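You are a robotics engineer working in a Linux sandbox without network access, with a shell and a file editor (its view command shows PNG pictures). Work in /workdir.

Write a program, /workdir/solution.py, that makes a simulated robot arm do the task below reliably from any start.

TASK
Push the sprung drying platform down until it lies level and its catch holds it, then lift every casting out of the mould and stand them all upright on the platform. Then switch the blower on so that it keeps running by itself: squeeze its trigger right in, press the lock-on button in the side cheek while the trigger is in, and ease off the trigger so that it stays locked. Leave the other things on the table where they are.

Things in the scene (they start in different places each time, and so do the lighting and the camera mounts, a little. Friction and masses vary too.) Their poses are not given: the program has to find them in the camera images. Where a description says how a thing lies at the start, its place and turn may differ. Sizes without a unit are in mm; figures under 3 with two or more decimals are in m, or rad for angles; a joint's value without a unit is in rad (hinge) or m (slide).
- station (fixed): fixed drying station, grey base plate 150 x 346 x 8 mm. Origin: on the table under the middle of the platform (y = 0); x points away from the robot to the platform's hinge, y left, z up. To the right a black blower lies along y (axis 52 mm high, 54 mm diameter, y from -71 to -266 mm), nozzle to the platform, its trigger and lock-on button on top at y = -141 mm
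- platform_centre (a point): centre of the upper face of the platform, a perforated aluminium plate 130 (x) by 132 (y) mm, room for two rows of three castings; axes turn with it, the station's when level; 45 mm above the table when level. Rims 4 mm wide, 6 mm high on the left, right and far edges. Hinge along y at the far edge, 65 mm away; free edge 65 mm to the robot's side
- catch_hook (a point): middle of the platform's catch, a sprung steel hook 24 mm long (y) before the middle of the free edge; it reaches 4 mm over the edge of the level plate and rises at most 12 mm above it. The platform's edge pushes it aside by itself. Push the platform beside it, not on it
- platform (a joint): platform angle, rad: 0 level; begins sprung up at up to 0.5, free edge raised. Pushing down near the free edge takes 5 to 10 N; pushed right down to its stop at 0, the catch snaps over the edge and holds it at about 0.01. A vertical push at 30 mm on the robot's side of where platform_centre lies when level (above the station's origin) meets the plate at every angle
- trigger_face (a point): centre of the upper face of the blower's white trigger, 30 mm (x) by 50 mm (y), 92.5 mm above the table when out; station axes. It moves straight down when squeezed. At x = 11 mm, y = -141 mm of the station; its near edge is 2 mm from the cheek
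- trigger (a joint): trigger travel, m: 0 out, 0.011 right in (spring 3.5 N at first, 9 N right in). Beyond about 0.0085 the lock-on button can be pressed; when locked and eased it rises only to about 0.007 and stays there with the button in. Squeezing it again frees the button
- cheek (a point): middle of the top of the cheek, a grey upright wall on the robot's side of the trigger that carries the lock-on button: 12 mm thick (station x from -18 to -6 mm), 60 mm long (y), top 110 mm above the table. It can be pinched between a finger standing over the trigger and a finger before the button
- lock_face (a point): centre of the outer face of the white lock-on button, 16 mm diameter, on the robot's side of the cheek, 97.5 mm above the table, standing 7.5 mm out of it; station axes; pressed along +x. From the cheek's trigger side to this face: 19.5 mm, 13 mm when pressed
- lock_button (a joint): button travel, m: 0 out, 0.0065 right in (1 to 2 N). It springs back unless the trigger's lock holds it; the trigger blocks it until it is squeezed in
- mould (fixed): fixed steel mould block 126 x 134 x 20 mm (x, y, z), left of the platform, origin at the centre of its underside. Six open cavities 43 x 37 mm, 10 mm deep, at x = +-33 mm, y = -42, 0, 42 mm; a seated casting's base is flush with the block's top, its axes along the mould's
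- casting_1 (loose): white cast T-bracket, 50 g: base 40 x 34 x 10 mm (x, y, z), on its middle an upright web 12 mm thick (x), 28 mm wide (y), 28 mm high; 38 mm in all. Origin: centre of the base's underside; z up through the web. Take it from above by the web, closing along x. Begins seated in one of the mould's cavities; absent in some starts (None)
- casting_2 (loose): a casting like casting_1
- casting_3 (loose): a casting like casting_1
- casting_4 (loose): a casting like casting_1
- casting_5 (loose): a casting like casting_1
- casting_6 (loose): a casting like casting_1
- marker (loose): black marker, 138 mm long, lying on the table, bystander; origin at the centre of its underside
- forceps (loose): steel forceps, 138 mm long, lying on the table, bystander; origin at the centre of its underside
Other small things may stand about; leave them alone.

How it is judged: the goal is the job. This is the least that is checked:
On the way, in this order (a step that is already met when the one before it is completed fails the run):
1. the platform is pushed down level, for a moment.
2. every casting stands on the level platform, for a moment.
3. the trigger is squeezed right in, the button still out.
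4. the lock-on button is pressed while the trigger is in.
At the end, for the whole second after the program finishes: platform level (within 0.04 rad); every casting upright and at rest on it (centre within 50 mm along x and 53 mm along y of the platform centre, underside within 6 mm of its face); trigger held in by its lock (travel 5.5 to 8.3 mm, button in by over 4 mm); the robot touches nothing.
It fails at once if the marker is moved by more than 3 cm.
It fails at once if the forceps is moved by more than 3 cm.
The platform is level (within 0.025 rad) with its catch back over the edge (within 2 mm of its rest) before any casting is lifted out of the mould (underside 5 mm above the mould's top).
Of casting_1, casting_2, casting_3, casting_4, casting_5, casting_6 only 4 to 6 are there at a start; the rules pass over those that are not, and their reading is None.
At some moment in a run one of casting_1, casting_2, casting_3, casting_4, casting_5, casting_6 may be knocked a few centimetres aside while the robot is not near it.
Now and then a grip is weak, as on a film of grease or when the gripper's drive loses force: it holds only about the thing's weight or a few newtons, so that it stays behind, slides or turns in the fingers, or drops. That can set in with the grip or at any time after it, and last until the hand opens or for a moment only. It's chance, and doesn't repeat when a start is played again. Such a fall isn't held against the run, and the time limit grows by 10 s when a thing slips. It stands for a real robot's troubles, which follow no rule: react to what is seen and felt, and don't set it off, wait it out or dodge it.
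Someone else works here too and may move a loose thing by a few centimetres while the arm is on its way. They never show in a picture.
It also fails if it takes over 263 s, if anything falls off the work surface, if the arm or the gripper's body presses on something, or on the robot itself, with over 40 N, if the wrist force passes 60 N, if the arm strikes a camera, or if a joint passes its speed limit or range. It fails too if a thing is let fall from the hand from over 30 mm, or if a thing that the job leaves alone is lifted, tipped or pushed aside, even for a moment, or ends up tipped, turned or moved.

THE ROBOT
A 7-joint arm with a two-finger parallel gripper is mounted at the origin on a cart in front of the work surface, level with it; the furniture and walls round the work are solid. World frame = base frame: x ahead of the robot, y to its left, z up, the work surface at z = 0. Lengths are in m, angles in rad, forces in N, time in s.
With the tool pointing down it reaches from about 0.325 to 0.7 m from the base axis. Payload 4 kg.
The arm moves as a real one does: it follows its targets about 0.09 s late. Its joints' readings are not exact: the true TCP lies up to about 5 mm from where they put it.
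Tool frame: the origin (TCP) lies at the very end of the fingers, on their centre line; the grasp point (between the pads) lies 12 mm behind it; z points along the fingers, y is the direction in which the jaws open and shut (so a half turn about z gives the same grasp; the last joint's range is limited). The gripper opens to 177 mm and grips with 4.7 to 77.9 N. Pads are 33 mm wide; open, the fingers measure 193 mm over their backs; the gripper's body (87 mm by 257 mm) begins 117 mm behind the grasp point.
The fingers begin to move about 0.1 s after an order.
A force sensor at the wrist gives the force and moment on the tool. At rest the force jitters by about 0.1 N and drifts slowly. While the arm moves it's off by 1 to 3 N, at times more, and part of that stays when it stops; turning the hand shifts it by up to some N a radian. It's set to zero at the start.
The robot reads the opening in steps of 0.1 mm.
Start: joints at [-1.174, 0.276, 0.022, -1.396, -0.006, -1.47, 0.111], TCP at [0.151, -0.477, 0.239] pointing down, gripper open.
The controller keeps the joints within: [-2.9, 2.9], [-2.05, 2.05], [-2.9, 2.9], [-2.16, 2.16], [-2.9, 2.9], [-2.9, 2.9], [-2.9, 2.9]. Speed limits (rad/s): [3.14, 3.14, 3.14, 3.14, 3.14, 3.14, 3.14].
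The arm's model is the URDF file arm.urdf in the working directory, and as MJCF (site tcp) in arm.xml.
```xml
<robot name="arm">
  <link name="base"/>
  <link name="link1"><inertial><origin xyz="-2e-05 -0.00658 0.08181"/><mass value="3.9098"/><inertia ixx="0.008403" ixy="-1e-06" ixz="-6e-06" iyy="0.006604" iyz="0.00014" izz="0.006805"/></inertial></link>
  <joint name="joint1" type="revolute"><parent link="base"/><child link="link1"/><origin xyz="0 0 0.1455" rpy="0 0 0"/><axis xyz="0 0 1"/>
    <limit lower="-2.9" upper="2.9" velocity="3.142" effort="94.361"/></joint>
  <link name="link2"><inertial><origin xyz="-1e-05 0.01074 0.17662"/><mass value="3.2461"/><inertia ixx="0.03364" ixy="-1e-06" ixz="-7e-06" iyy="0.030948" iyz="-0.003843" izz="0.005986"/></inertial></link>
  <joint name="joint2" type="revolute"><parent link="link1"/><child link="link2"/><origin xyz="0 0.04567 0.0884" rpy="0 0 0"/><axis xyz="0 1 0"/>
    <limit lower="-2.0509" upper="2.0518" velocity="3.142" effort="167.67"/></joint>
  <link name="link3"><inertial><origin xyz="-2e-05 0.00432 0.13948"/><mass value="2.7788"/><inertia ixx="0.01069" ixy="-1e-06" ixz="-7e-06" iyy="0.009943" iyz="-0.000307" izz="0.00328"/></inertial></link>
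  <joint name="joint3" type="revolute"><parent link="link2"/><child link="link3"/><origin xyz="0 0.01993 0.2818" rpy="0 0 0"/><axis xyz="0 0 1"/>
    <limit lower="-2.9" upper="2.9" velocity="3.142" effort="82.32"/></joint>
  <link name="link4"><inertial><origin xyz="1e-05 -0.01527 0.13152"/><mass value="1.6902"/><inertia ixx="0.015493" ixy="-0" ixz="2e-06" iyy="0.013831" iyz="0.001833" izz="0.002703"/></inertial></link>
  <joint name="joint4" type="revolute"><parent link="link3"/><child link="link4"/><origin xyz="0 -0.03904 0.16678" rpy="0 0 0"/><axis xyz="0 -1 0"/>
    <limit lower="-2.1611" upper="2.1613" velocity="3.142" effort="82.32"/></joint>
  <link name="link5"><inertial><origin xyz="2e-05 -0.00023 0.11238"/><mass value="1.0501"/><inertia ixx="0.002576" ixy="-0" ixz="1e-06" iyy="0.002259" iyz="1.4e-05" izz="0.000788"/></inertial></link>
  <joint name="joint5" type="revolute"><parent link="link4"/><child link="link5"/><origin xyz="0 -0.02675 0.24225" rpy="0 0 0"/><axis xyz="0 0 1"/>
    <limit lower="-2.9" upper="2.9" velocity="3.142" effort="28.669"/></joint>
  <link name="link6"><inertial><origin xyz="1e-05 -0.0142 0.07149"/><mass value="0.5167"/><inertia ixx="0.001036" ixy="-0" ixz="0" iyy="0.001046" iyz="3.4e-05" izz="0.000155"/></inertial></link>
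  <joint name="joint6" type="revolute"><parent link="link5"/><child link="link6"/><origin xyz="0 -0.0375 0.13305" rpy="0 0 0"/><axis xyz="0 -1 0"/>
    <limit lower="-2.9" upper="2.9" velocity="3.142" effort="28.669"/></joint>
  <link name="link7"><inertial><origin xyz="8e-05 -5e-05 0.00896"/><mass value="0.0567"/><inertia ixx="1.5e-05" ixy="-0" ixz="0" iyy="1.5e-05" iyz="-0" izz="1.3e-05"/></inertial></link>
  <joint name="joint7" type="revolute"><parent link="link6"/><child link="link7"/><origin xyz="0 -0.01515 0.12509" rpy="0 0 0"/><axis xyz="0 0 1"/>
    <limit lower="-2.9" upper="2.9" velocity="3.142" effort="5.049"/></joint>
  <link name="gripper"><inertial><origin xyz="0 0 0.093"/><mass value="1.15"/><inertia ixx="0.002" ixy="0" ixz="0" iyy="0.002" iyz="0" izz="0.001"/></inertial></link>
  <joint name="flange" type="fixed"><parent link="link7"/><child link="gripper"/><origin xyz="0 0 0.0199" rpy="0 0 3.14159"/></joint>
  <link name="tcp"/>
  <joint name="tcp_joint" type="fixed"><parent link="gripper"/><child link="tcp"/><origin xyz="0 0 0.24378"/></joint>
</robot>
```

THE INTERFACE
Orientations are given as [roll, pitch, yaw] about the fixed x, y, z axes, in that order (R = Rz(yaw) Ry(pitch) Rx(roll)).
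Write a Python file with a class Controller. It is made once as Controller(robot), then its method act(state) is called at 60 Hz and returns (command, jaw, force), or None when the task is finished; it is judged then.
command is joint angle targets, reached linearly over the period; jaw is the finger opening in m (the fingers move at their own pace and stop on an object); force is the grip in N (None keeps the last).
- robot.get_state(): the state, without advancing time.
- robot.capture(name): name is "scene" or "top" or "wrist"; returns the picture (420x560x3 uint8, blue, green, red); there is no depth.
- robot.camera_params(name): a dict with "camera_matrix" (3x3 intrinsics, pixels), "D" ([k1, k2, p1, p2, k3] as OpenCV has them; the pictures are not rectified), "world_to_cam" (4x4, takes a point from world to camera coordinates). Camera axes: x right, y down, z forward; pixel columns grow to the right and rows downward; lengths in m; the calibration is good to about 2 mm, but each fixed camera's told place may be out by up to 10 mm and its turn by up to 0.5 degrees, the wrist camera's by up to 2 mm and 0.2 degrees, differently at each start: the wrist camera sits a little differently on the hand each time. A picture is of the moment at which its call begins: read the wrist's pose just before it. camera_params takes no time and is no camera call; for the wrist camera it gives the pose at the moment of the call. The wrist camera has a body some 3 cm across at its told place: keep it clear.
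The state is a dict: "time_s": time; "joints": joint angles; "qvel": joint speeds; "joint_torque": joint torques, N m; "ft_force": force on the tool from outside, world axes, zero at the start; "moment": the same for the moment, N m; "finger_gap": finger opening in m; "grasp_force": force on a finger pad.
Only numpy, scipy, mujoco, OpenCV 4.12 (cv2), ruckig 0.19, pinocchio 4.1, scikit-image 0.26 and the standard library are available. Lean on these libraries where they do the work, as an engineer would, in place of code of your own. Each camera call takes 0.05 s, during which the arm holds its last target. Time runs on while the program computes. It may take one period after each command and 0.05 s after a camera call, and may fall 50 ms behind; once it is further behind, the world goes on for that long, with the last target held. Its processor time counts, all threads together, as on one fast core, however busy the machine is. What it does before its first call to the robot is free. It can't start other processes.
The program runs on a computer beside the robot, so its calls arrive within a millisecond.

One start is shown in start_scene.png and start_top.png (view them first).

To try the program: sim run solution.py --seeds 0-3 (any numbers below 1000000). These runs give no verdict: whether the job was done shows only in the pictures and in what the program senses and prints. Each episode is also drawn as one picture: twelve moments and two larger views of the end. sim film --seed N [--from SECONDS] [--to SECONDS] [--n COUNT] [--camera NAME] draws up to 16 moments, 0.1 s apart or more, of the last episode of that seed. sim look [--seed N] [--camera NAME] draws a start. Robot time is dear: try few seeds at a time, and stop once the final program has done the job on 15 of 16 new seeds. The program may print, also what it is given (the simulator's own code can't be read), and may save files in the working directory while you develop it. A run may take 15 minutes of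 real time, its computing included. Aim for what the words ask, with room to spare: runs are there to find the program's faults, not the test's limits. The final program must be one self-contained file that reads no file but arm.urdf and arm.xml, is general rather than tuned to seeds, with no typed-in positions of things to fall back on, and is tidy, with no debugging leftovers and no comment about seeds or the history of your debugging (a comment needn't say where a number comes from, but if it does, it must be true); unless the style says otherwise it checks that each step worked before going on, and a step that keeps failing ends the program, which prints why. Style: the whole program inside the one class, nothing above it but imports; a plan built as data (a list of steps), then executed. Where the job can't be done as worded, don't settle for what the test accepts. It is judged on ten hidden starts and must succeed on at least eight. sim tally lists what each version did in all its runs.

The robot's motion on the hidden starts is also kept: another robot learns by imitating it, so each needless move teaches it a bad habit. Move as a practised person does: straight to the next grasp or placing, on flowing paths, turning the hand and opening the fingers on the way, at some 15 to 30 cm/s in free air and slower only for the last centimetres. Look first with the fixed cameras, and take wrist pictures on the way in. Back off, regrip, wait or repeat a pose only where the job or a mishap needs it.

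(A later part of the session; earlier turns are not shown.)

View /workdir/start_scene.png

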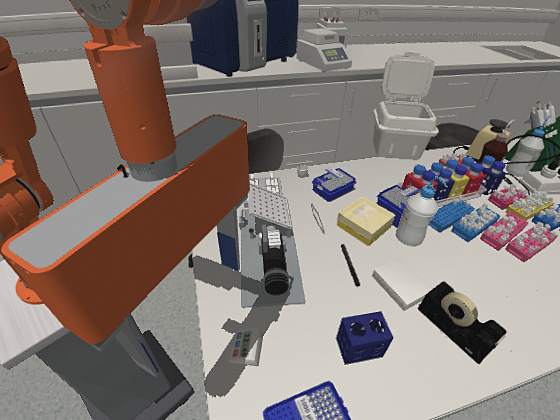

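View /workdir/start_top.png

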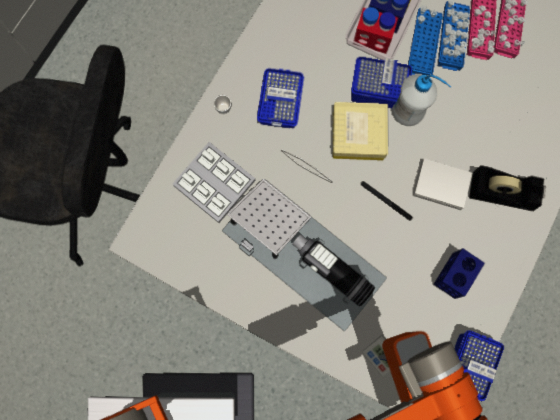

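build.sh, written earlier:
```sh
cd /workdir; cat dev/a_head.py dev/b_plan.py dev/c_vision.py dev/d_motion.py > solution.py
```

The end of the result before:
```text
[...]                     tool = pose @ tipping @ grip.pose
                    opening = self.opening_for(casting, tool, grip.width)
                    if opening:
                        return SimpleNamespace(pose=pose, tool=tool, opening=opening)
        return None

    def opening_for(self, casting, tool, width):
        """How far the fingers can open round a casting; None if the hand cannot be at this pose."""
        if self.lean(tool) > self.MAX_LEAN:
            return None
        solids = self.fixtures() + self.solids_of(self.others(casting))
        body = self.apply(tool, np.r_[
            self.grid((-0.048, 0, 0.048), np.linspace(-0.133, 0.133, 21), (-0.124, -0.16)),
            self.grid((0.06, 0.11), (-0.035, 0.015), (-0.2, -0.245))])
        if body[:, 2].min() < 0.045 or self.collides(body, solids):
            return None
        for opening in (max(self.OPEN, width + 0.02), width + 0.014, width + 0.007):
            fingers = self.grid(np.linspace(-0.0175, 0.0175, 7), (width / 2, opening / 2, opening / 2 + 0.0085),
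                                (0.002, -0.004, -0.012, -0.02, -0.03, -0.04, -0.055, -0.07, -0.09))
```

```bash
cd /workdir; PYTHONPATH=dev python - <<'E'
from ed import *
p='dev/a_head.py';s=open(p).read()
s=rep(s,"        [(-0.078, -0.012, 0.0), (-0.061, 0.012, 0.057)],      # catch\n","")
s=rep(s,"    STATION_PARTS =","    CATCH = np.array([(-0.078, -0.012, 0.0), (-0.061, 0.012, 0.057)])\n    STATION_PARTS =")
open(p,'w').write(s)
p='dev/b_plan.py';s=open(p).read()
s=rep(s,"        solids = self.fixtures() + self.solids_of","        solids = self.fixtures() + [(self.station, self.CATCH)] + self.solids_of")
s=cut(s,"        self.count_cavities(view)\n","        if not casting.seated:\n            grip",'''        aimed_at = casting.pose
        self.count_cavities(view)
        self.require(any(c is casting for c in self.castings), "that cavity is empty")
        if any(c.lost for c in self.castings):
            yield from self.find_lost(view)
            raise self.StepFailed("a casting was moved")
        self.require(casting.pose is aimed_at, "the casting was moved")
''')
s=rep(s,"""            self.jaw = grip.opening
            yield from self.move(self.backed_off(casting.pose @ grip.pose, self.TRAVEL_Z), self.FAST, 0.003)
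""","""            tool = casting.pose @ grip.pose
            yield from self.move(self.backed_off(tool, self.TRAVEL_Z), self.FAST, 0.003)
""")
s=cut(s,"        height = self.hand()","        yield from self.set_jaw(spot",'''        if self.hand()[2, 3] - spot.tool[2, 3] > 0.022:
            # Doubting the nearest casting makes the next attempt look over the whole platform.
            neighbours = sorted(self.others(casting), key=lambda c: np.linalg.norm((c.pose - spot.pose)[:3, 3]))
            neighbours[0].lost = True
            raise self.StepFailed("something is in the way of the casting")
''')
open(p,'w').write(s)
p='dev/c_vision.py';s=open(p).read()
s=rep(s,"            return votes.max(),","            votes *= 1 - 3 * np.linalg.norm(shifts, axis=1)    # a tie goes to the smaller shift\n            return votes.max(),")
open(p,'w').write(s)
E
sh dev/build.sh; OMP_NUM_THREADS=1 python dev/m4.py | awk '{print}' | cut -c7-90; OMP_NUM_THREADS=1 python dev/m2.py; awk 'length>110{print FNR": "length}' solution.py; sed -n '483,$p' solution.py
```

```text
0505daba.pkl [-0.0035  0.0017] 0.499 33 0.024 [ 0.0002 -0.0003] 0.029 32 0.032
050835d2.pkl [-0.0075  0.0075] 0.498 33 0.015 [ 0.0002 -0.0006] 0.042 32 0.017
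0513f172.pkl [0.0102 0.004 ] 0.499 36 0.015 [-0.0001 -0.0003] 0.044 32 0.017
05235724.pkl [ 0.0083 -0.0122] 0.501 36 0.015 [ 0.0002 -0.0001] 0.053 32 0.018
052f36d5.pkl [-0.0042  0.0062] 0.494 33 0.022 [-0.0001 -0.0007] 0.044 32 0.025
055e7570.pkl [-0.0054  0.0122] 0.496 34 0.021 [-0.0001 -0.0003] 0.035 32 0.027
05667ac3.pkl [ 0.0147 -0.0043] 0.498 36 0.019 [ 0.0001 -0.0001] 0.012 32 0.031
0567a0ce.pkl [-0.0097  0.0013] 0.503 33 0.015 [0.0005 0.0002] 0.01 32 0.018
05807347.pkl [0.0053 0.0131] 0.501 34 0.016 [0.0002 0.0002] 0.033 32 0.02
05971764.pkl [ 0.0017 -0.0023] 0.496 35 0.014 [-0.0002 -0.0005] 0.052 32 0.017
0599920d.pkl [-0.0039  0.0083] 0.5 33 0.016 [ 0.0002 -0.0009] 0.035 32 0.018
05a22430.pkl [0.0058 0.0077] 0.501 36 0.03 [0.0002 0.0001] 0.004 30 0.029
05bb2091.pkl [0.0053 0.015 ] 0.506 34 0.024 [ 0.0007 -0.0017] 0.031 32 0.027
05cb5950.pkl [-0.0011  0.004 ] 0.503 34 0.024 [0.0003 0.0001] 0.014 32 0.028
05cc9313.pkl [-0.004 -0.011] 0.501 34 0.023 [ 0.0002 -0.0001] 0.027 32 0.03
05cdde1f.pkl [-0.0117 -0.007 ] 0.503 34 0.022 [0.0002 0.0001] 0.02 32 0.033
05ce5df3.pkl [ 0.0024 -0.0017] 0.497 35 0.025 [-0.0002 -0.0004] 0.039 32 0.033
05d0f1d6.pkl [-0.003  0.008] 0.502 34 0.025 [ 0.0005 -0.    ] 0.014 32 0.032
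05d3e3bd.pkl [-0.002   0.0138] 0.501 34 0.032 [ 0.0001 -0.0003] 0.034 32 0.032
05d5001c.pkl [0.0042 0.0001] 0.496 35 0.022 [-0.0001 -0.0008] 0.064 32 0.03
05d74c6d.pkl [0.0114 0.0066] 0.497 36 0.026 [-0.0001 -0.0008] 0.053 32 0.029
05d9abc0.pkl [-0.0074 -0.0065] 0.5 35 0.022 [0. 0.] 0.035 32 0.031
05e46cae.pkl [0.0023 0.0011] 0.499 34 0.029 [0.     0.0001] 0.005 32 0.022
05f4449b.pkl [ 0.0054 -0.0041] 0.499 36 0.022 [-0.0002 -0.0001] 0.03 32 0.028
0614d41e.pkl [-0.0018  0.0006] 0.501 35 0.021 [0.0001 0.0001] 0.033 32 0.026
062530bd.pkl [0.0077 0.012 ] 0.496 35 0.021 [-0.0001 -0.0002] 0.03 32 0.027
[ 4.      0.5893 -1.3592  1.7801  1.      0.0095] [ 6.      0.7493 -0.5588  2.485   1.      0.0279]
283: 112
483: 112
            fingers = self.grid(np.linspace(-0.0175, 0.0175, 7), (width / 2, opening / 2, opening / 2 + 0.0085),
                                (0.002, -0.004, -0.012, -0.02, -0.03, -0.04, -0.055, -0.07, -0.09))
            fingers = self.apply(tool, np.r_[fingers, fingers * (1, -1, 1)])
            if fingers[:, 2].min() > self.station[2, 3] and not self.collides(fingers, solids):
                return opening if self.reachable(tool) else None
        return None

    def collides(self, points, solids):
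        return any((np.abs(self.local(pose, points) - (low + high) / 2) < (high - low) / 2).all(1).any()
                   for pose, (low, high) in solids)

    def reachable(self, tool):
        """Whether the arm can get above this pose and down to it, well clear of singularities."""
        above = self.backed_off(tool, self.TRAVEL_Z)
        path = [self.to_pose(v) for v in np.linspace(self.goal, self.to_vector(above), 4)]
        joints = self.joints
        for pose in path[1:] + [tool]:
            joints = self.inverse(pose, joints, 5)
            if np.abs(self.forward(joints) - pose).max() > 0.002 or min(abs(joints[[3, 5]])) < 0.22:
                return False
        return True

    # ------------------------------------------------------------------ vision

    def look(self, camera):
        """Take a picture and work out its edge directions."""
        state = self.robot.get_state()
        params = self.robot.camera_params(camera)
        return self.make_view(camera, params, self.robot.capture(camera), state)

    def make_view(self, camera, params, image, state):
        to_camera = np.asarray(params["world_to_cam"])
        view = SimpleNamespace(K=np.asarray(params["camera_matrix"]), D=params["D"], image=image,
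                               to_camera=to_camera, eye=np.linalg.inv(to_camera)[:3, 3],
                               hand=self.forward(state["joints"]),
                               clear=np.zeros(image.shape[:2], np.uint8))
        view.clear[3:-3, 3:-3] = 1
        if camera == "wrist":
            half = state["finger_gap"] / 2
            finger = np.r_[self.grid((-0.015, 0.015), (half - 0.002, half + 0.008), (0.001,)),
                           self.grid((-0.017, 0.017), (half - 0.001, half + 0.014), (-0.129,))]
            body = self.grid((-0.04, 0.020), (-0.1, 0.1), (-0.125,))
            parts = [finger, finger * (1, -1, 1), body]
            if self.held:
                parts += [self.local(self.held.grip.pose, self.grid(*(box + [[-0.003], [0.003]]).T))
                          for box in (self.BASE, self.WEB)]
            for part in parts:
                outline = self.project(view, self.apply(view.hand, part)).astype(np.int32)
                cv2.fillConvexPoly(view.clear, cv2.convexHull(outline), 0)

        # Logarithms make an edge as strong in shadow as in light; tint counts more than brightness.
        logs = cv2.log(cv2.GaussianBlur(image.astype(np.float32), (0, 0), 0.7) + 8)
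        view.grey = cv2.transform(logs, np.full((1, 3), 1 / 3))
        tint = cv2.transform(logs, np.array([(1.4, 0, -1.4), (-0.8, 1.6, -0.8)]))
        view.tint = cv2.GaussianBlur(tint, (0, 0), 1.3)
        layers = cv2.merge([view.grey, view.tint])
        gx, gy = (cv2.Scharr(layers, -1, d, 1 - d, scale=1 / 32) for d in (1, 0))
        xx, yy, xy = (cv2.GaussianBlur(cv2.transform(a, np.ones((1, 3))), (0, 0), 0.7)
                      for a in (gx * gx, gy * gy, gx * gy))
        view.energy = cv2.dilate(xx + yy, np.ones((3, 3)))
        scale = view.energy + 0.008 ** 2
        view.sharp = cv2.merge([(xx - yy) / scale, 2 * xy / scale])
        view.soft = cv2.GaussianBlur(view.sharp, (0, 0), 1.5)
        return view

    def project(self, view, points):
        local = self.apply(view.to_camera, points)
        flat = local[..., :2] / local[..., 2:]
        r2 = flat[..., :1] ** 2 + flat[..., 1:] ** 2
        k1, k2, _, _, k3 = view.D
        return flat * (1 + r2 * (k1 + r2 * (k2 + r2 * k3))) * view.K.diagonal()[:2] + view.K[:2, 2]

    @staticmethod
    def sample(picture, pixels):
        """Values of a picture at an (m, n, 2) array of pixel positions; zero outside it."""
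        return cv2.remap(picture, pixels.astype(np.float32), None, cv2.INTER_LINEAR)

    @staticmethod
    def line(start, end, spacing):
        """Points along an edge, short of its rounded corners: rows of (position, direction, part)."""
        span = np.subtract(end, start)
        length = np.linalg.norm(span)
        return np.array([np.r_[start + along * span / length, span / length, 0] for along
                         in np.linspace(0.0025, length - 0.0025, max(2, int(length / spacing)))])

    def rectangle(self, x, y, z, size_x, size_y, spacing=0.003):
        corners = [(x + a * size_x / 2, y + b * size_y / 2, z)
                   for a, b in ((-1, -1), (1, -1), (1, 1), (-1, 1))]
        return np.vstack([self.line(corners[i - 1], corners[i], spacing) for i in range(4)])

    def make_casting_edges(self):
        """A casting's edges in three parts: the base's along x, its others, and the web's."""
        inset = 0.0004
        edges = [self.rectangle(0, 0, inset, *2 * (self.BASE[1, :2] - inset), 0.005)]
        for low, high in (self.BASE, self.WEB):
            x, y, z = high - inset
            edges.append(self.rectangle(0, 0, z, 2 * x, 2 * y))
            edges += [self.line((a, b, low[2]), (a, b, z), 0.005) for a in (-x, x) for b in (-y, y)]
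        edges = np.vstack(edges)
        edges[:, 6] = np.where(edges[:, 2] > self.BASE[1, 2], 2, edges[:, 3] == 0)
        return edges

    def make_mould_edges(self):
        cavities = [self.rectangle(x, y, self.MOULD_Z, 0.042, 0.036, 0.005) for x, y in self.CAVITIES]
        return np.vstack(cavities + [self.rectangle(0, 0, self.MOULD_Z, 0.126, 0.134, 0.004)])

    def hidden(self, view, points, solids):
        """Which points lie behind or inside one of the solids, each a (pose, box)."""
        result = np.zeros(len(points), bool)
        for pose, (low, high) in solids:
            eye = self.local(pose, view.eye)
            ray = self.local(pose, points) - eye + 1e-12
            a, b = (low + 0.001 - eye) / ray, (high - 0.001 - eye) / ray
            enter, leave = np.minimum(a, b).max(1), np.maximum(a, b).min(1)
            result |= (enter < leave) & (enter < 1)
        return result

    def match(self, view, edges, pose, shifts, own=(), others=(), soft=False):
        """How well the picture's edges agree with a model's, for small shifts of its pose.

        A shift is (x, y, z, turn about x, y, z) in world axes. Returns, for each part of the
        model, the summed agreement (1 at most per point) at each shift and the points in sight.
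        """
        points = self.apply(pose, edges[:, :3])
        pixels = self.project(view, points)
        seen = self.sample(view.clear, pixels[None])[0] > 0
        seen &= ~self.hidden(view, points, [(pose, box) for box in own] + list(others))
        parts = edges[seen, 6:] == np.arange(edges[:, 6].max() + 1)
        if not seen.any():
            return np.zeros((len(shifts), parts.shape[1])), parts.sum(0)
        points, pixels = points[seen], pixels[seen]
        slope = (self.project(view, points + 1e-4 * np.eye(3)[:, None]) - pixels) / 1e-4
        arm = (points - pose[:3, 3]).T[..., None]
        swing = arm[[1, 2, 0]] * slope[[2, 0, 1]] - arm[[2, 0, 1]] * slope[[1, 2, 0]]
        along = np.einsum("na,anp->pn", edges[seen, 3:6] @ pose[:3, :3].T, slope)
        angle = 2 * np.arctan2(along[1], along[0])
        moved = pixels.ravel() + shifts @ np.r_[slope, swing].reshape(6, -1)
        found = self.sample(view.soft if soft else view.sharp, moved.reshape(len(shifts), -1, 2))
        wanted = -np.c_[np.cos(angle), np.sin(angle)].reshape(-1, 1) * parts.repeat(2, 0)
        return found.reshape(len(shifts), -1) @ wanted.astype(np.float32), parts.sum(0)

    def best_shift(self, views, edges, pose, shifts, least=0, **options):
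        """The best of the shifted poses. The worst part of the model makes half the score,
        and a part with fewer than `least` points in sight per picture loses by that."""
        results = [self.match(view, edges, pose, shifts, **options) for view in views]
        totals, counts = map(sum, zip(*results))
        due = np.maximum(counts, least * len(views)) + 1
        telling = due >= min(12, due.max())
        scores = (totals.sum(1) / due.sum() + (totals / due)[:, telling].min(1)) / 2
        shift = shifts[scores.argmax()]
        pose = pose.copy()
        pose[:3, :3] = pinocchio.exp3(shift[3:]) @ pose[:3, :3]
        pose[:3, 3] += shift[:3]
        return SimpleNamespace(pose=pose, score=scores.max(), counts=counts)

    def fit(self, views, edges, pose, reach, rounds=4, **options):
        """Slide an edge model onto the pictures, searching ever closer round the best pose."""
        for i in range(rounds):
            result = self.best_shift(views, edges, pose, self.samples * reach * 0.5 ** i,
                                     soft=i == 0, **options)
            pose = result.pose
        return result

    def sweep(self, reach, step):
        """Shifts that cover a level square."""
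        line = np.arange(-reach, reach + step / 2, step)
        return self.grid(line, line, *[[0]] * 4)

    def guess_station(self, view):
        """Rough station pose: a field of dots with a white trigger and black barrel to its right."""
        high, low = view.image.max(2).astype(np.float32), view.image.min(2).astype(np.float32)
        bright = np.percentile(high, 75)
        strokes = np.ones((1, 5)), np.ones((5, 1)), np.eye(5), np.eye(5)[::-1]
        dots = np.min([cv2.morphologyEx(view.grey, cv2.MORPH_BLACKHAT, k.astype(np.uint8))
                       for k in strokes], 0) > 0.12
        dots &= cv2.blur(low, (5, 5)) > np.maximum(0.7 * cv2.blur(high, (5, 5)), 0.3 * bright)
        dots, black, white = (cv2.GaussianBlur(mask.astype(np.float32), (0, 0), blur) for mask, blur
                              in ((dots, 14), (high < 0.35 * bright, 6), (low > 0.55 * bright, 4)))
        places = self.grid(np.arange(0, 0.8, 0.008), np.arange(-0.8, 0.8, 0.008), [0.075])
        density = self.sample(dots, self.project(view, places)[None])[0]
        keep = density >= 0.6 * density.max()
        places, density = places[keep], density[keep]
        yaws = np.arctan2(places[:, 1], places[:, 0]) + np.arange(-1.2, 1.2, 0.03)[:, None]
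        right = np.stack([np.sin(yaws), -np.cos(yaws), 0 * yaws], -1)
        scores = (density * self.sample(black, self.project(view, places + 0.2 * right))
                  * self.sample(white, self.project(view, places - self.TRIGGER_Y * right)))
        i, j = np.unravel_index(scores.argmax(), scores.shape)
        return self.frame(*places[j, :2], 0, yaws[i, j])

    def fit_platform(self, view, station, reach, tilts):
        """Fit the hole pattern; returns the station's pose, the tilt and the number of holes matched."""
        depth = self.apply(view.to_camera @ station, (0, 0, 0.06))[2]
        size = self.HOLE_SIZE * view.K[0, 0] / depth
        kernel = cv2.getStructuringElement(cv2.MORPH_RECT, (2 * int(0.7 * size + 1.5) + 1,) * 2)
        dark = cv2.morphologyEx(view.grey, cv2.MORPH_BLACKHAT, kernel)
        dark = (dark > np.maximum(0.15, 0.5 * cv2.dilate(dark, kernel))) * view.clear
        _, _, stats, centres = cv2.connectedComponentsWithStats(dark)
        width, height, area = stats[:, 2:].T
        spots = centres[(np.maximum(width, height) < 1.4 * size + 2) & (area > 0.3 * size ** 2)
                        & (area > 0.55 * width * height)]
        if len(spots) < 8:
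            return station, 0.0, 0
        tree = cKDTree(spots)
        holes = self.grid(self.HOLE_ROW - self.HINGE_X, self.HOLE_ROW, [0])

        def pixels(x, y, yaw, tilt):
            hinge = self.frame(x, y, 0, yaw) @ self.frame(self.HINGE_X, 0, self.DECK_Z, pitch=tilt)
            return self.project(view, self.apply(station @ hinge, holes))

        nearness = np.zeros(dark.shape, np.float32)
        nearness[tuple(spots.round().astype(int).T[::-1])] = 1
        nearness = cv2.GaussianBlur(nearness, (0, 0), 0.45 * size)
        shifts = self.sweep(reach, 0.002)[:, :2]

        def vote(yaw, tilt):
            start = pixels(0, 0, yaw, tilt)
            slope = np.array([pixels(0.01, 0, yaw, tilt), pixels(0, 0.01, yaw, tilt)]) - start
            votes = self.sample(nearness, start + np.tensordot(shifts / 0.01, slope, 1)).sum(1)
            votes *= 1 - 3 * np.linalg.norm(shifts, axis=1)    # a tie goes to the smaller shift
            return votes.max(), *shifts[votes.argmax()], yaw, tilt
< truncated lines 250-367 >
...tings.append(SimpleNamespace(pose=seat, seated=True, lost=False, certain=True))

    def relief(self, casting):
        """Height of all else in 1 mm cells, 0.2 m each way round a casting's last place."""
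        centre = casting.pose[:2, 3]
        heights = np.full((400, 400), self.station[2, 3], np.float32)
        solids = self.fixtures() + self.solids_of(self.others(casting))
        for pose, box in sorted(solids, key=lambda solid: self.apply(*solid)[1, 2]):
            corners = self.apply(pose, self.grid(*box.T))
            cells = (1000 * (corners[:, :2] - centre) + 200).round().astype(np.int32)
            cv2.fillConvexPoly(heights, cv2.convexHull(cells), corners[:, 2].max())
        return cv2.erode(heights, np.ones((5, 5)))

    def unexplained(self, view, casting):
        """A copy of the view that plays down edges unlikely to be a lost casting's: those of
        known things, the grain of the brushed metal (along y), and those of other colours."""
        def pixels(pose, points):
            return self.project(view, self.apply(pose, points)).round().astype(np.int32)

        known = self.silhouette(view, self.others(casting), 0)
        rims = np.vstack([self.rectangle(0, 0, self.DECK_Z + z, 0.130 - inset, 0.132 - inset)
                          for z, inset in ((-0.003, 0), (0.006, 0), (0.006, 0.008), (0, 0.008))])
        foot = self.rectangle(0, 0, 0, 0.126, 0.134)
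        for pose, edges in ((self.station, rims), (self.mould, np.r_[self.mould_edges, foot])):
            ends = edges[:, None, :3] + edges[:, None, 3:6] * [[-0.003], [0.003]]
            cv2.polylines(known, list(pixels(pose, ends)), False, 1, 4)
        weight = 1 - 0.5 * known
        for pose, z in ((self.station, self.DECK_Z), (self.mould, self.MOULD_Z)):
            corners = pixels(pose, self.grid((-0.064, 0.064), (-0.066, 0.066), [z]))
            face = cv2.fillConvexPoly(0 * known, cv2.convexHull(corners), 1)
            angle = 2 * np.arctan2(*(corners[1] - corners[0])[::-1])
            grain = (face > 0) & (view.sharp @ (np.cos(angle), np.sin(angle))
                                  < -0.8 * np.linalg.norm(view.sharp, axis=2))
            weight[grain] *= np.minimum(1, view.energy[grain] / 0.02 ** 2)
        colour = cv2.erode(cv2.medianBlur(self.casting_colour(view, casting), 5), np.ones((5, 5)))
        beside = cv2.dilate(colour, np.ones((13, 13)))
        weight = np.where(beside > 0.75, 1, weight * np.clip(0.5 + 3 * beside, 0, 1))
        sharp = view.sharp * weight[..., None].astype(np.float32)
        return SimpleNamespace(**{**vars(view), "colour": colour, "sharp": sharp,
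                                  "soft": cv2.GaussianBlur(sharp, (0, 0), 1.5)})

    def likely_places(self, views, casting):
        """Places near a lost casting, best first, where all views show its colour and edges."""
        centre = casting.pose[:2, 3]
        points = self.sweep(0.16, 0.004)[:, :3]
        points[:, 2] = self.sample(self.relief(casting), 1000 * points[None, :, :2] + 200)[0]
        points += (*centre, 0.018)
        promise = np.ones(len(points))
        for view in views:
            both = (cv2.GaussianBlur(view.colour, (0, 0), 12)
                    * cv2.GaussianBlur(np.linalg.norm(view.soft, axis=2), (0, 0), 16))
            promise *= self.sample(both, self.project(view, points)[None])[0]
        while True:
            place = points[promise.argmax(), :2]
            promise[np.linalg.norm(points[:, :2] - place, axis=1) < 0.025] = 0
            yield place

    def search(self, views, casting, attitudes, places, reach):
        """Try a lost casting in each attitude, resting within reach of each place, and refine
        the best tries."""
        centre, heights, shifts = casting.pose[:2, 3], self.relief(casting), self.sweep(reach, 0.003)
        skin = np.r_[self.grid(np.linspace(-0.02, 0.02, 3), np.linspace(-0.017, 0.017, 5), [0]),
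                     self.grid(*self.BASE.T)[1::2], self.grid(*self.WEB.T)[1::2]]
        trials = []
        for attitude, place in itertools.product(attitudes, places):
            pose = self.frame(*place, 0.04) @ attitude @ self.frame(z=-0.015)
            points = self.apply(pose, skin)
            cells = 1000 * ((points[:, :2] - centre).ravel() + np.tile(shifts[:, :2], len(skin))) + 200
            ground = self.sample(heights, cells.reshape(len(shifts), -1, 2))
            shifts[:, 2] = (ground - points[:, 2]).max(1)
            trials.append(self.best_shift(views, self.casting_edges[::2], pose, shifts, 12,
                                          own=(self.BASE, self.WEB), soft=True))
        standing = attitudes is self.standing
        play = (0.004, 0.004, 0, 0, 0, 0.12) if standing else (0.004, 0.004, 0.005, 0.17, 0.17, 0.17)
        for keep in ((12, 3) if standing else (80, 20, 8, 4)):
            trials = sorted(trials, key=lambda t: (self.taken(t.pose, casting), -t.score))[:keep]
            trials = [self.fit_casting(views, casting, t.pose, play, 4, 24) for t in trials]
        return self.ranked(trials)[0]

    def find_standing(self, view, casting):
        """Look for a lost casting in the cavities, then upright anywhere near its last place."""
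        self.count_cavities(view)
        if casting.lost:
            places = casting.pose[:2, 3] + self.grid((-0.045, 0.045), (-0.045, 0.045))
            fit = self.search([self.unexplained(view, casting)], casting, self.standing, places, 0.0435)
            if fit.score > self.FOUND and fit.pose[2, 3] < self.DECK_Z + 0.008:
                casting.pose, casting.lost = fit.pose, False

    def find_fallen(self, views, casting):
        """Look for a lost casting in any attitude, in pictures from two sides."""
        weighted, fits = [self.unexplained(view, casting) for view in views], []
        for place in itertools.islice(self.likely_places(weighted, casting), 5):
            fits = self.ranked(fits + [self.search(weighted, casting, self.tumbled, [place], 0.018)])
            if fits[0].score > self.SEEN:
                break
        if fits[0].score > 0.9 * self.SEEN:
            play = (0.002, 0.002, 0.002, 0.06, 0.06, 0.06)
            casting.pose, casting.lost = self.fit_casting(views, casting, fits[0].pose, play, 4).pose, False

    def button_shows(self, view, blower):
        """Whether the white button stands out of the cheek: brighter than either side of it."""
        patch = self.grid((-0.0235, -0.022), (-0.0015, 0, 0.0015), [0.1])
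        points = self.apply(blower, [patch + (0, y, 0) for y in (-0.012, -0.004, 0.004, 0.012)])
        grey = self.sample(view.grey, self.project(view, points)).mean(1)
        return min(grey[1] - grey[0], grey[2] - grey[3]) > 0.1

    def sight_blower(self, view):
        """The station's frame moved along y to the trigger, fitted to trigger and cheek."""
        edges = np.r_[self.rectangle(0.011, 0, self.TRIGGER_Z - 0.003, 0.030, 0.050),
                      self.rectangle(-0.012, 0, self.CHEEK_Z - 0.001, 0.012, 0.060)]
        fit = self.fit([view], edges, self.station @ self.frame(y=self.TRIGGER_Y),
                       (0.004, 0.004, 0, 0, 0, 0))
        self.require(fit.score > self.SEEN, "the trigger is not in the wrist picture")
        return fit.pose

    def taken(self, pose, casting):
        """Whether another casting is known to be at this place."""
        middle = (0, 0, 0.015)
        return any(np.linalg.norm(self.apply(pose, middle) - self.apply(c.pose, middle)) < 0.025
                   for c in self.others(casting))

    # ------------------------------------------------------------------ motion

    def forward(self, joints):
        self.data.qpos[:] = joints
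        mujoco.mj_kinematics(self.model, self.data)
        pose = np.eye(4)
        pose[:3, :3] = self.data.site_xmat[0].reshape(3, 3)
        pose[:3, 3] = self.data.site_xpos[0]
        return pose

    def hand(self):
        """The tool's pose by the joint readings."""
        return self.forward(self.state["joints"])

    def to_vector(self, pose):
        """Tool pose as position, turn about the vertical, and lean about world x and y."""
        axis = np.cross((0, 0, -1), pose[:3, 2])
        lean = axis / np.sinc(self.lean(pose) / np.pi)
        ahead = Rotation.from_rotvec(-lean).apply(pose[:3, 0])
        bearing = np.arctan2(pose[1, 3], pose[0, 3])
        turn = bearing + self.wrap(np.arctan2(ahead[1], ahead[0]) - bearing)
        return np.r_[pose[:3, 3], turn, lean[:2]]

    def to_pose(self, vector):
        pose = self.frame(*vector[:4], roll=np.pi)
        pose[:3, :3] = Rotation.from_rotvec((*vector[4:], 0)).as_matrix() @ pose[:3, :3]
        return pose

    def inverse(self, pose, joints, rounds):
        """Damped Newton steps towards a tool pose; the redundant joint 3 is held still."""
        jacobian = np.zeros((6, 7))
        for _ in range(rounds):
            now = self.forward(joints)
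            mujoco.mj_comPos(self.model, self.data)
            mujoco.mj_jacSite(self.model, self.data, jacobian[:3], jacobian[3:], 0)
            jacobian[:, 2] = 0
            turn = Rotation.from_matrix(pose[:3, :3] @ now[:3, :3].T).as_rotvec()
            error = np.r_[pose[:3, 3] - now[:3, 3], turn]
            step = jacobian.T @ np.linalg.solve(jacobian @ jacobian.T + 1e-4 * np.eye(6), error)
            joints = np.clip(joints + np.clip(step, -0.3, 0.3), *self.limits)
        return joints

    def go(self, pose, speed):
        """Start a straight stroke from the last goal. Strokes that overlap in time add up,
        which rounds the corner between them."""
        delta = self.to_vector(pose) - self.goal
        length = max(np.linalg.norm(delta[:3]), 0.2 * abs(delta[3]),
                     0.35 * np.linalg.norm(delta[4:]), 1e-5)
        request, profile = InputParameter(1), Trajectory(1)
        request.target_position, request.max_velocity = [length], [speed]
        request.max_acceleration, request.max_jerk = [self.ACCELERATION], [self.JERK]
        Ruckig(1).calculate(request, profile)
        self.strokes.append(SimpleNamespace(profile=profile, direction=delta / length,
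                                            length=length, left=length, time=0.0))
        self.goal = self.goal + delta

    def advance(self):
        """Move the joint targets one period along the running strokes."""
        for stroke in self.strokes:
            stroke.time += self.DT
            stroke.left = stroke.length - stroke.profile.at_time(stroke.time)[0][0]
        self.strokes = [s for s in self.strokes if s.time < s.profile.duration]
        self.target = self.goal - sum(s.left * s.direction for s in self.strokes)
        step = self.inverse(self.to_pose(self.target), self.joints, 2) - self.joints
        self.joints = self.joints + step / max(1.0, np.abs(step).max() / (2.4 * self.DT))

    def follow(self, blend=0.0, stop=None):
        """Run until `blend` metres of path are left; halt and return True if stop() comes first."""
        while sum(s.left for s in self.strokes) > blend:
            if stop and stop():
                self.strokes, self.goal = [], self.target.copy()
                return True
            yield
        return False

    def move(self, pose, speed, blend=0.0, stop=None):
        self.go(pose, speed)
        return (yield from self.follow(blend, stop))

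    def feel(self, pose, speed, limit, blend=0.0):
        """Move until the upward force passes `limit`, then stay there; returns whether it did."""
        touched = yield from self.move(pose, speed, blend, lambda: self.upward_force() > limit)
        if touched:
            self.goal[2] = max(self.goal[2], self.hand()[2, 3] - 0.001)
        return touched

    def brake(self):
        """Slow down along the path and stop."""
        for share in np.linspace(0, 1, 10):
            for stroke in self.strokes:
                stroke.time -= share * self.DT
            yield
        self.strokes, self.goal = [], self.target.copy()

    def rise(self, z, blend):
        """Draw the fingers back along their own axis to at least this height."""
        if self.goal[2] < z - 0.004:
            yield from self.move(self.backed_off(self.to_pose(self.goal), z), self.FAST, blend)

    def glance(self):
        """Take a wrist picture as soon as the hand is slow enough for it to be sharp."""
        for _ in range(60):
            ahead = self.forward(self.state["joints"] + self.DT * self.state["qvel"])
            velocity = (ahead - self.hand())[:3, 3] / self.DT
            if np.linalg.norm(velocity * (1, 1, 0.35)) < 0.06:
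                break
            yield
        return self.look("wrist")

    def wait(self, seconds):
        for _ in range(round(seconds / self.DT)):
            yield

    def set_jaw(self, opening, force):
        """Drive the fingers until they arrive or stand still against something."""
        self.jaw, self.force = opening, force
        gaps = []
        while len(gaps) < 90 and abs(self.state["finger_gap"] - opening) > 0.002:
            gaps.append(self.state["finger_gap"])
            if len(gaps) > 14 and np.ptp(gaps[-5:]) < 0.00025:
                return
            yield

    def upward_force(self):
        return self.state["ft_force"][2]

    # ---------------------------------------------------------------- geometry

    @staticmethod
    def frame(x=0.0, y=0.0, z=0.0, yaw=0.0, pitch=0.0, roll=0.0):
        pose = np.eye(4)
        pose[:3, :3] = pinocchio.rpy.rpyToMatrix(float(roll), float(pitch), float(yaw))
        pose[:3, 3] = x, y, z
        return pose

    @staticmethod
    def apply(pose, points):
        return np.asarray(points) @ pose[:3, :3].T + pose[:3, 3]

    @staticmethod
    def local(pose, points):
        return (np.asarray(points) - pose[:3, 3]) @ pose[:3, :3]

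    @staticmethod
    def wrap(angle):
        return (angle + np.pi) % (2 * np.pi) - np.pi

    @staticmethod
    def at_height(pose, z):
        pose = pose.copy()
        pose[2, 3] = z
        return pose

    @staticmethod
    def lean(tool):
        """Angle between the fingers and straight down."""
        return np.arccos(np.clip(-tool[2, 2], -1, 1))

    def backed_off(self, tool, z):
        """The tool drawn back along its axis until the fingers' lowest corner is at height z."""
        lean = self.lean(tool)
        return tool @ self.frame(z=min(0, tool[2, 3] - z - 0.02 * np.sin(lean)) / np.cos(lean))

    @staticmethod
    def grid(*axes):
        return np.stack(np.meshgrid(*axes, indexing="ij"), -1).reshape(-1, len(axes))

    def down(self, base, x, y, z):
        """Tool pose at a point of `base`: pointing down, closing along x, camera towards -y."""
        return base @ self.frame(x, y, z, yaw=-np.pi / 2, roll=np.pi)
Traceback (most recent call last):
  File "/workdir/dev/m4.py", line 5, in <module>
    sh,L=load(f[6:14]);v=C.make_view(*sh[0][:4]);S,ti,n=C.fit_platform(v,C.guess_station(v),.03,np.linspace(0,.5,6));o=[]
         ~~~~^^^^^^^^^
  File "/workdir/dev/c.py", line 25, in load
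    f=open('/workdir/dev/k_%s.pkl'%tag,'rb');sh=[];L=[]
FileNotFoundError: [Errno 2] No such file or directory: '/workdir/dev/k_dropA.pk.pkl'
```

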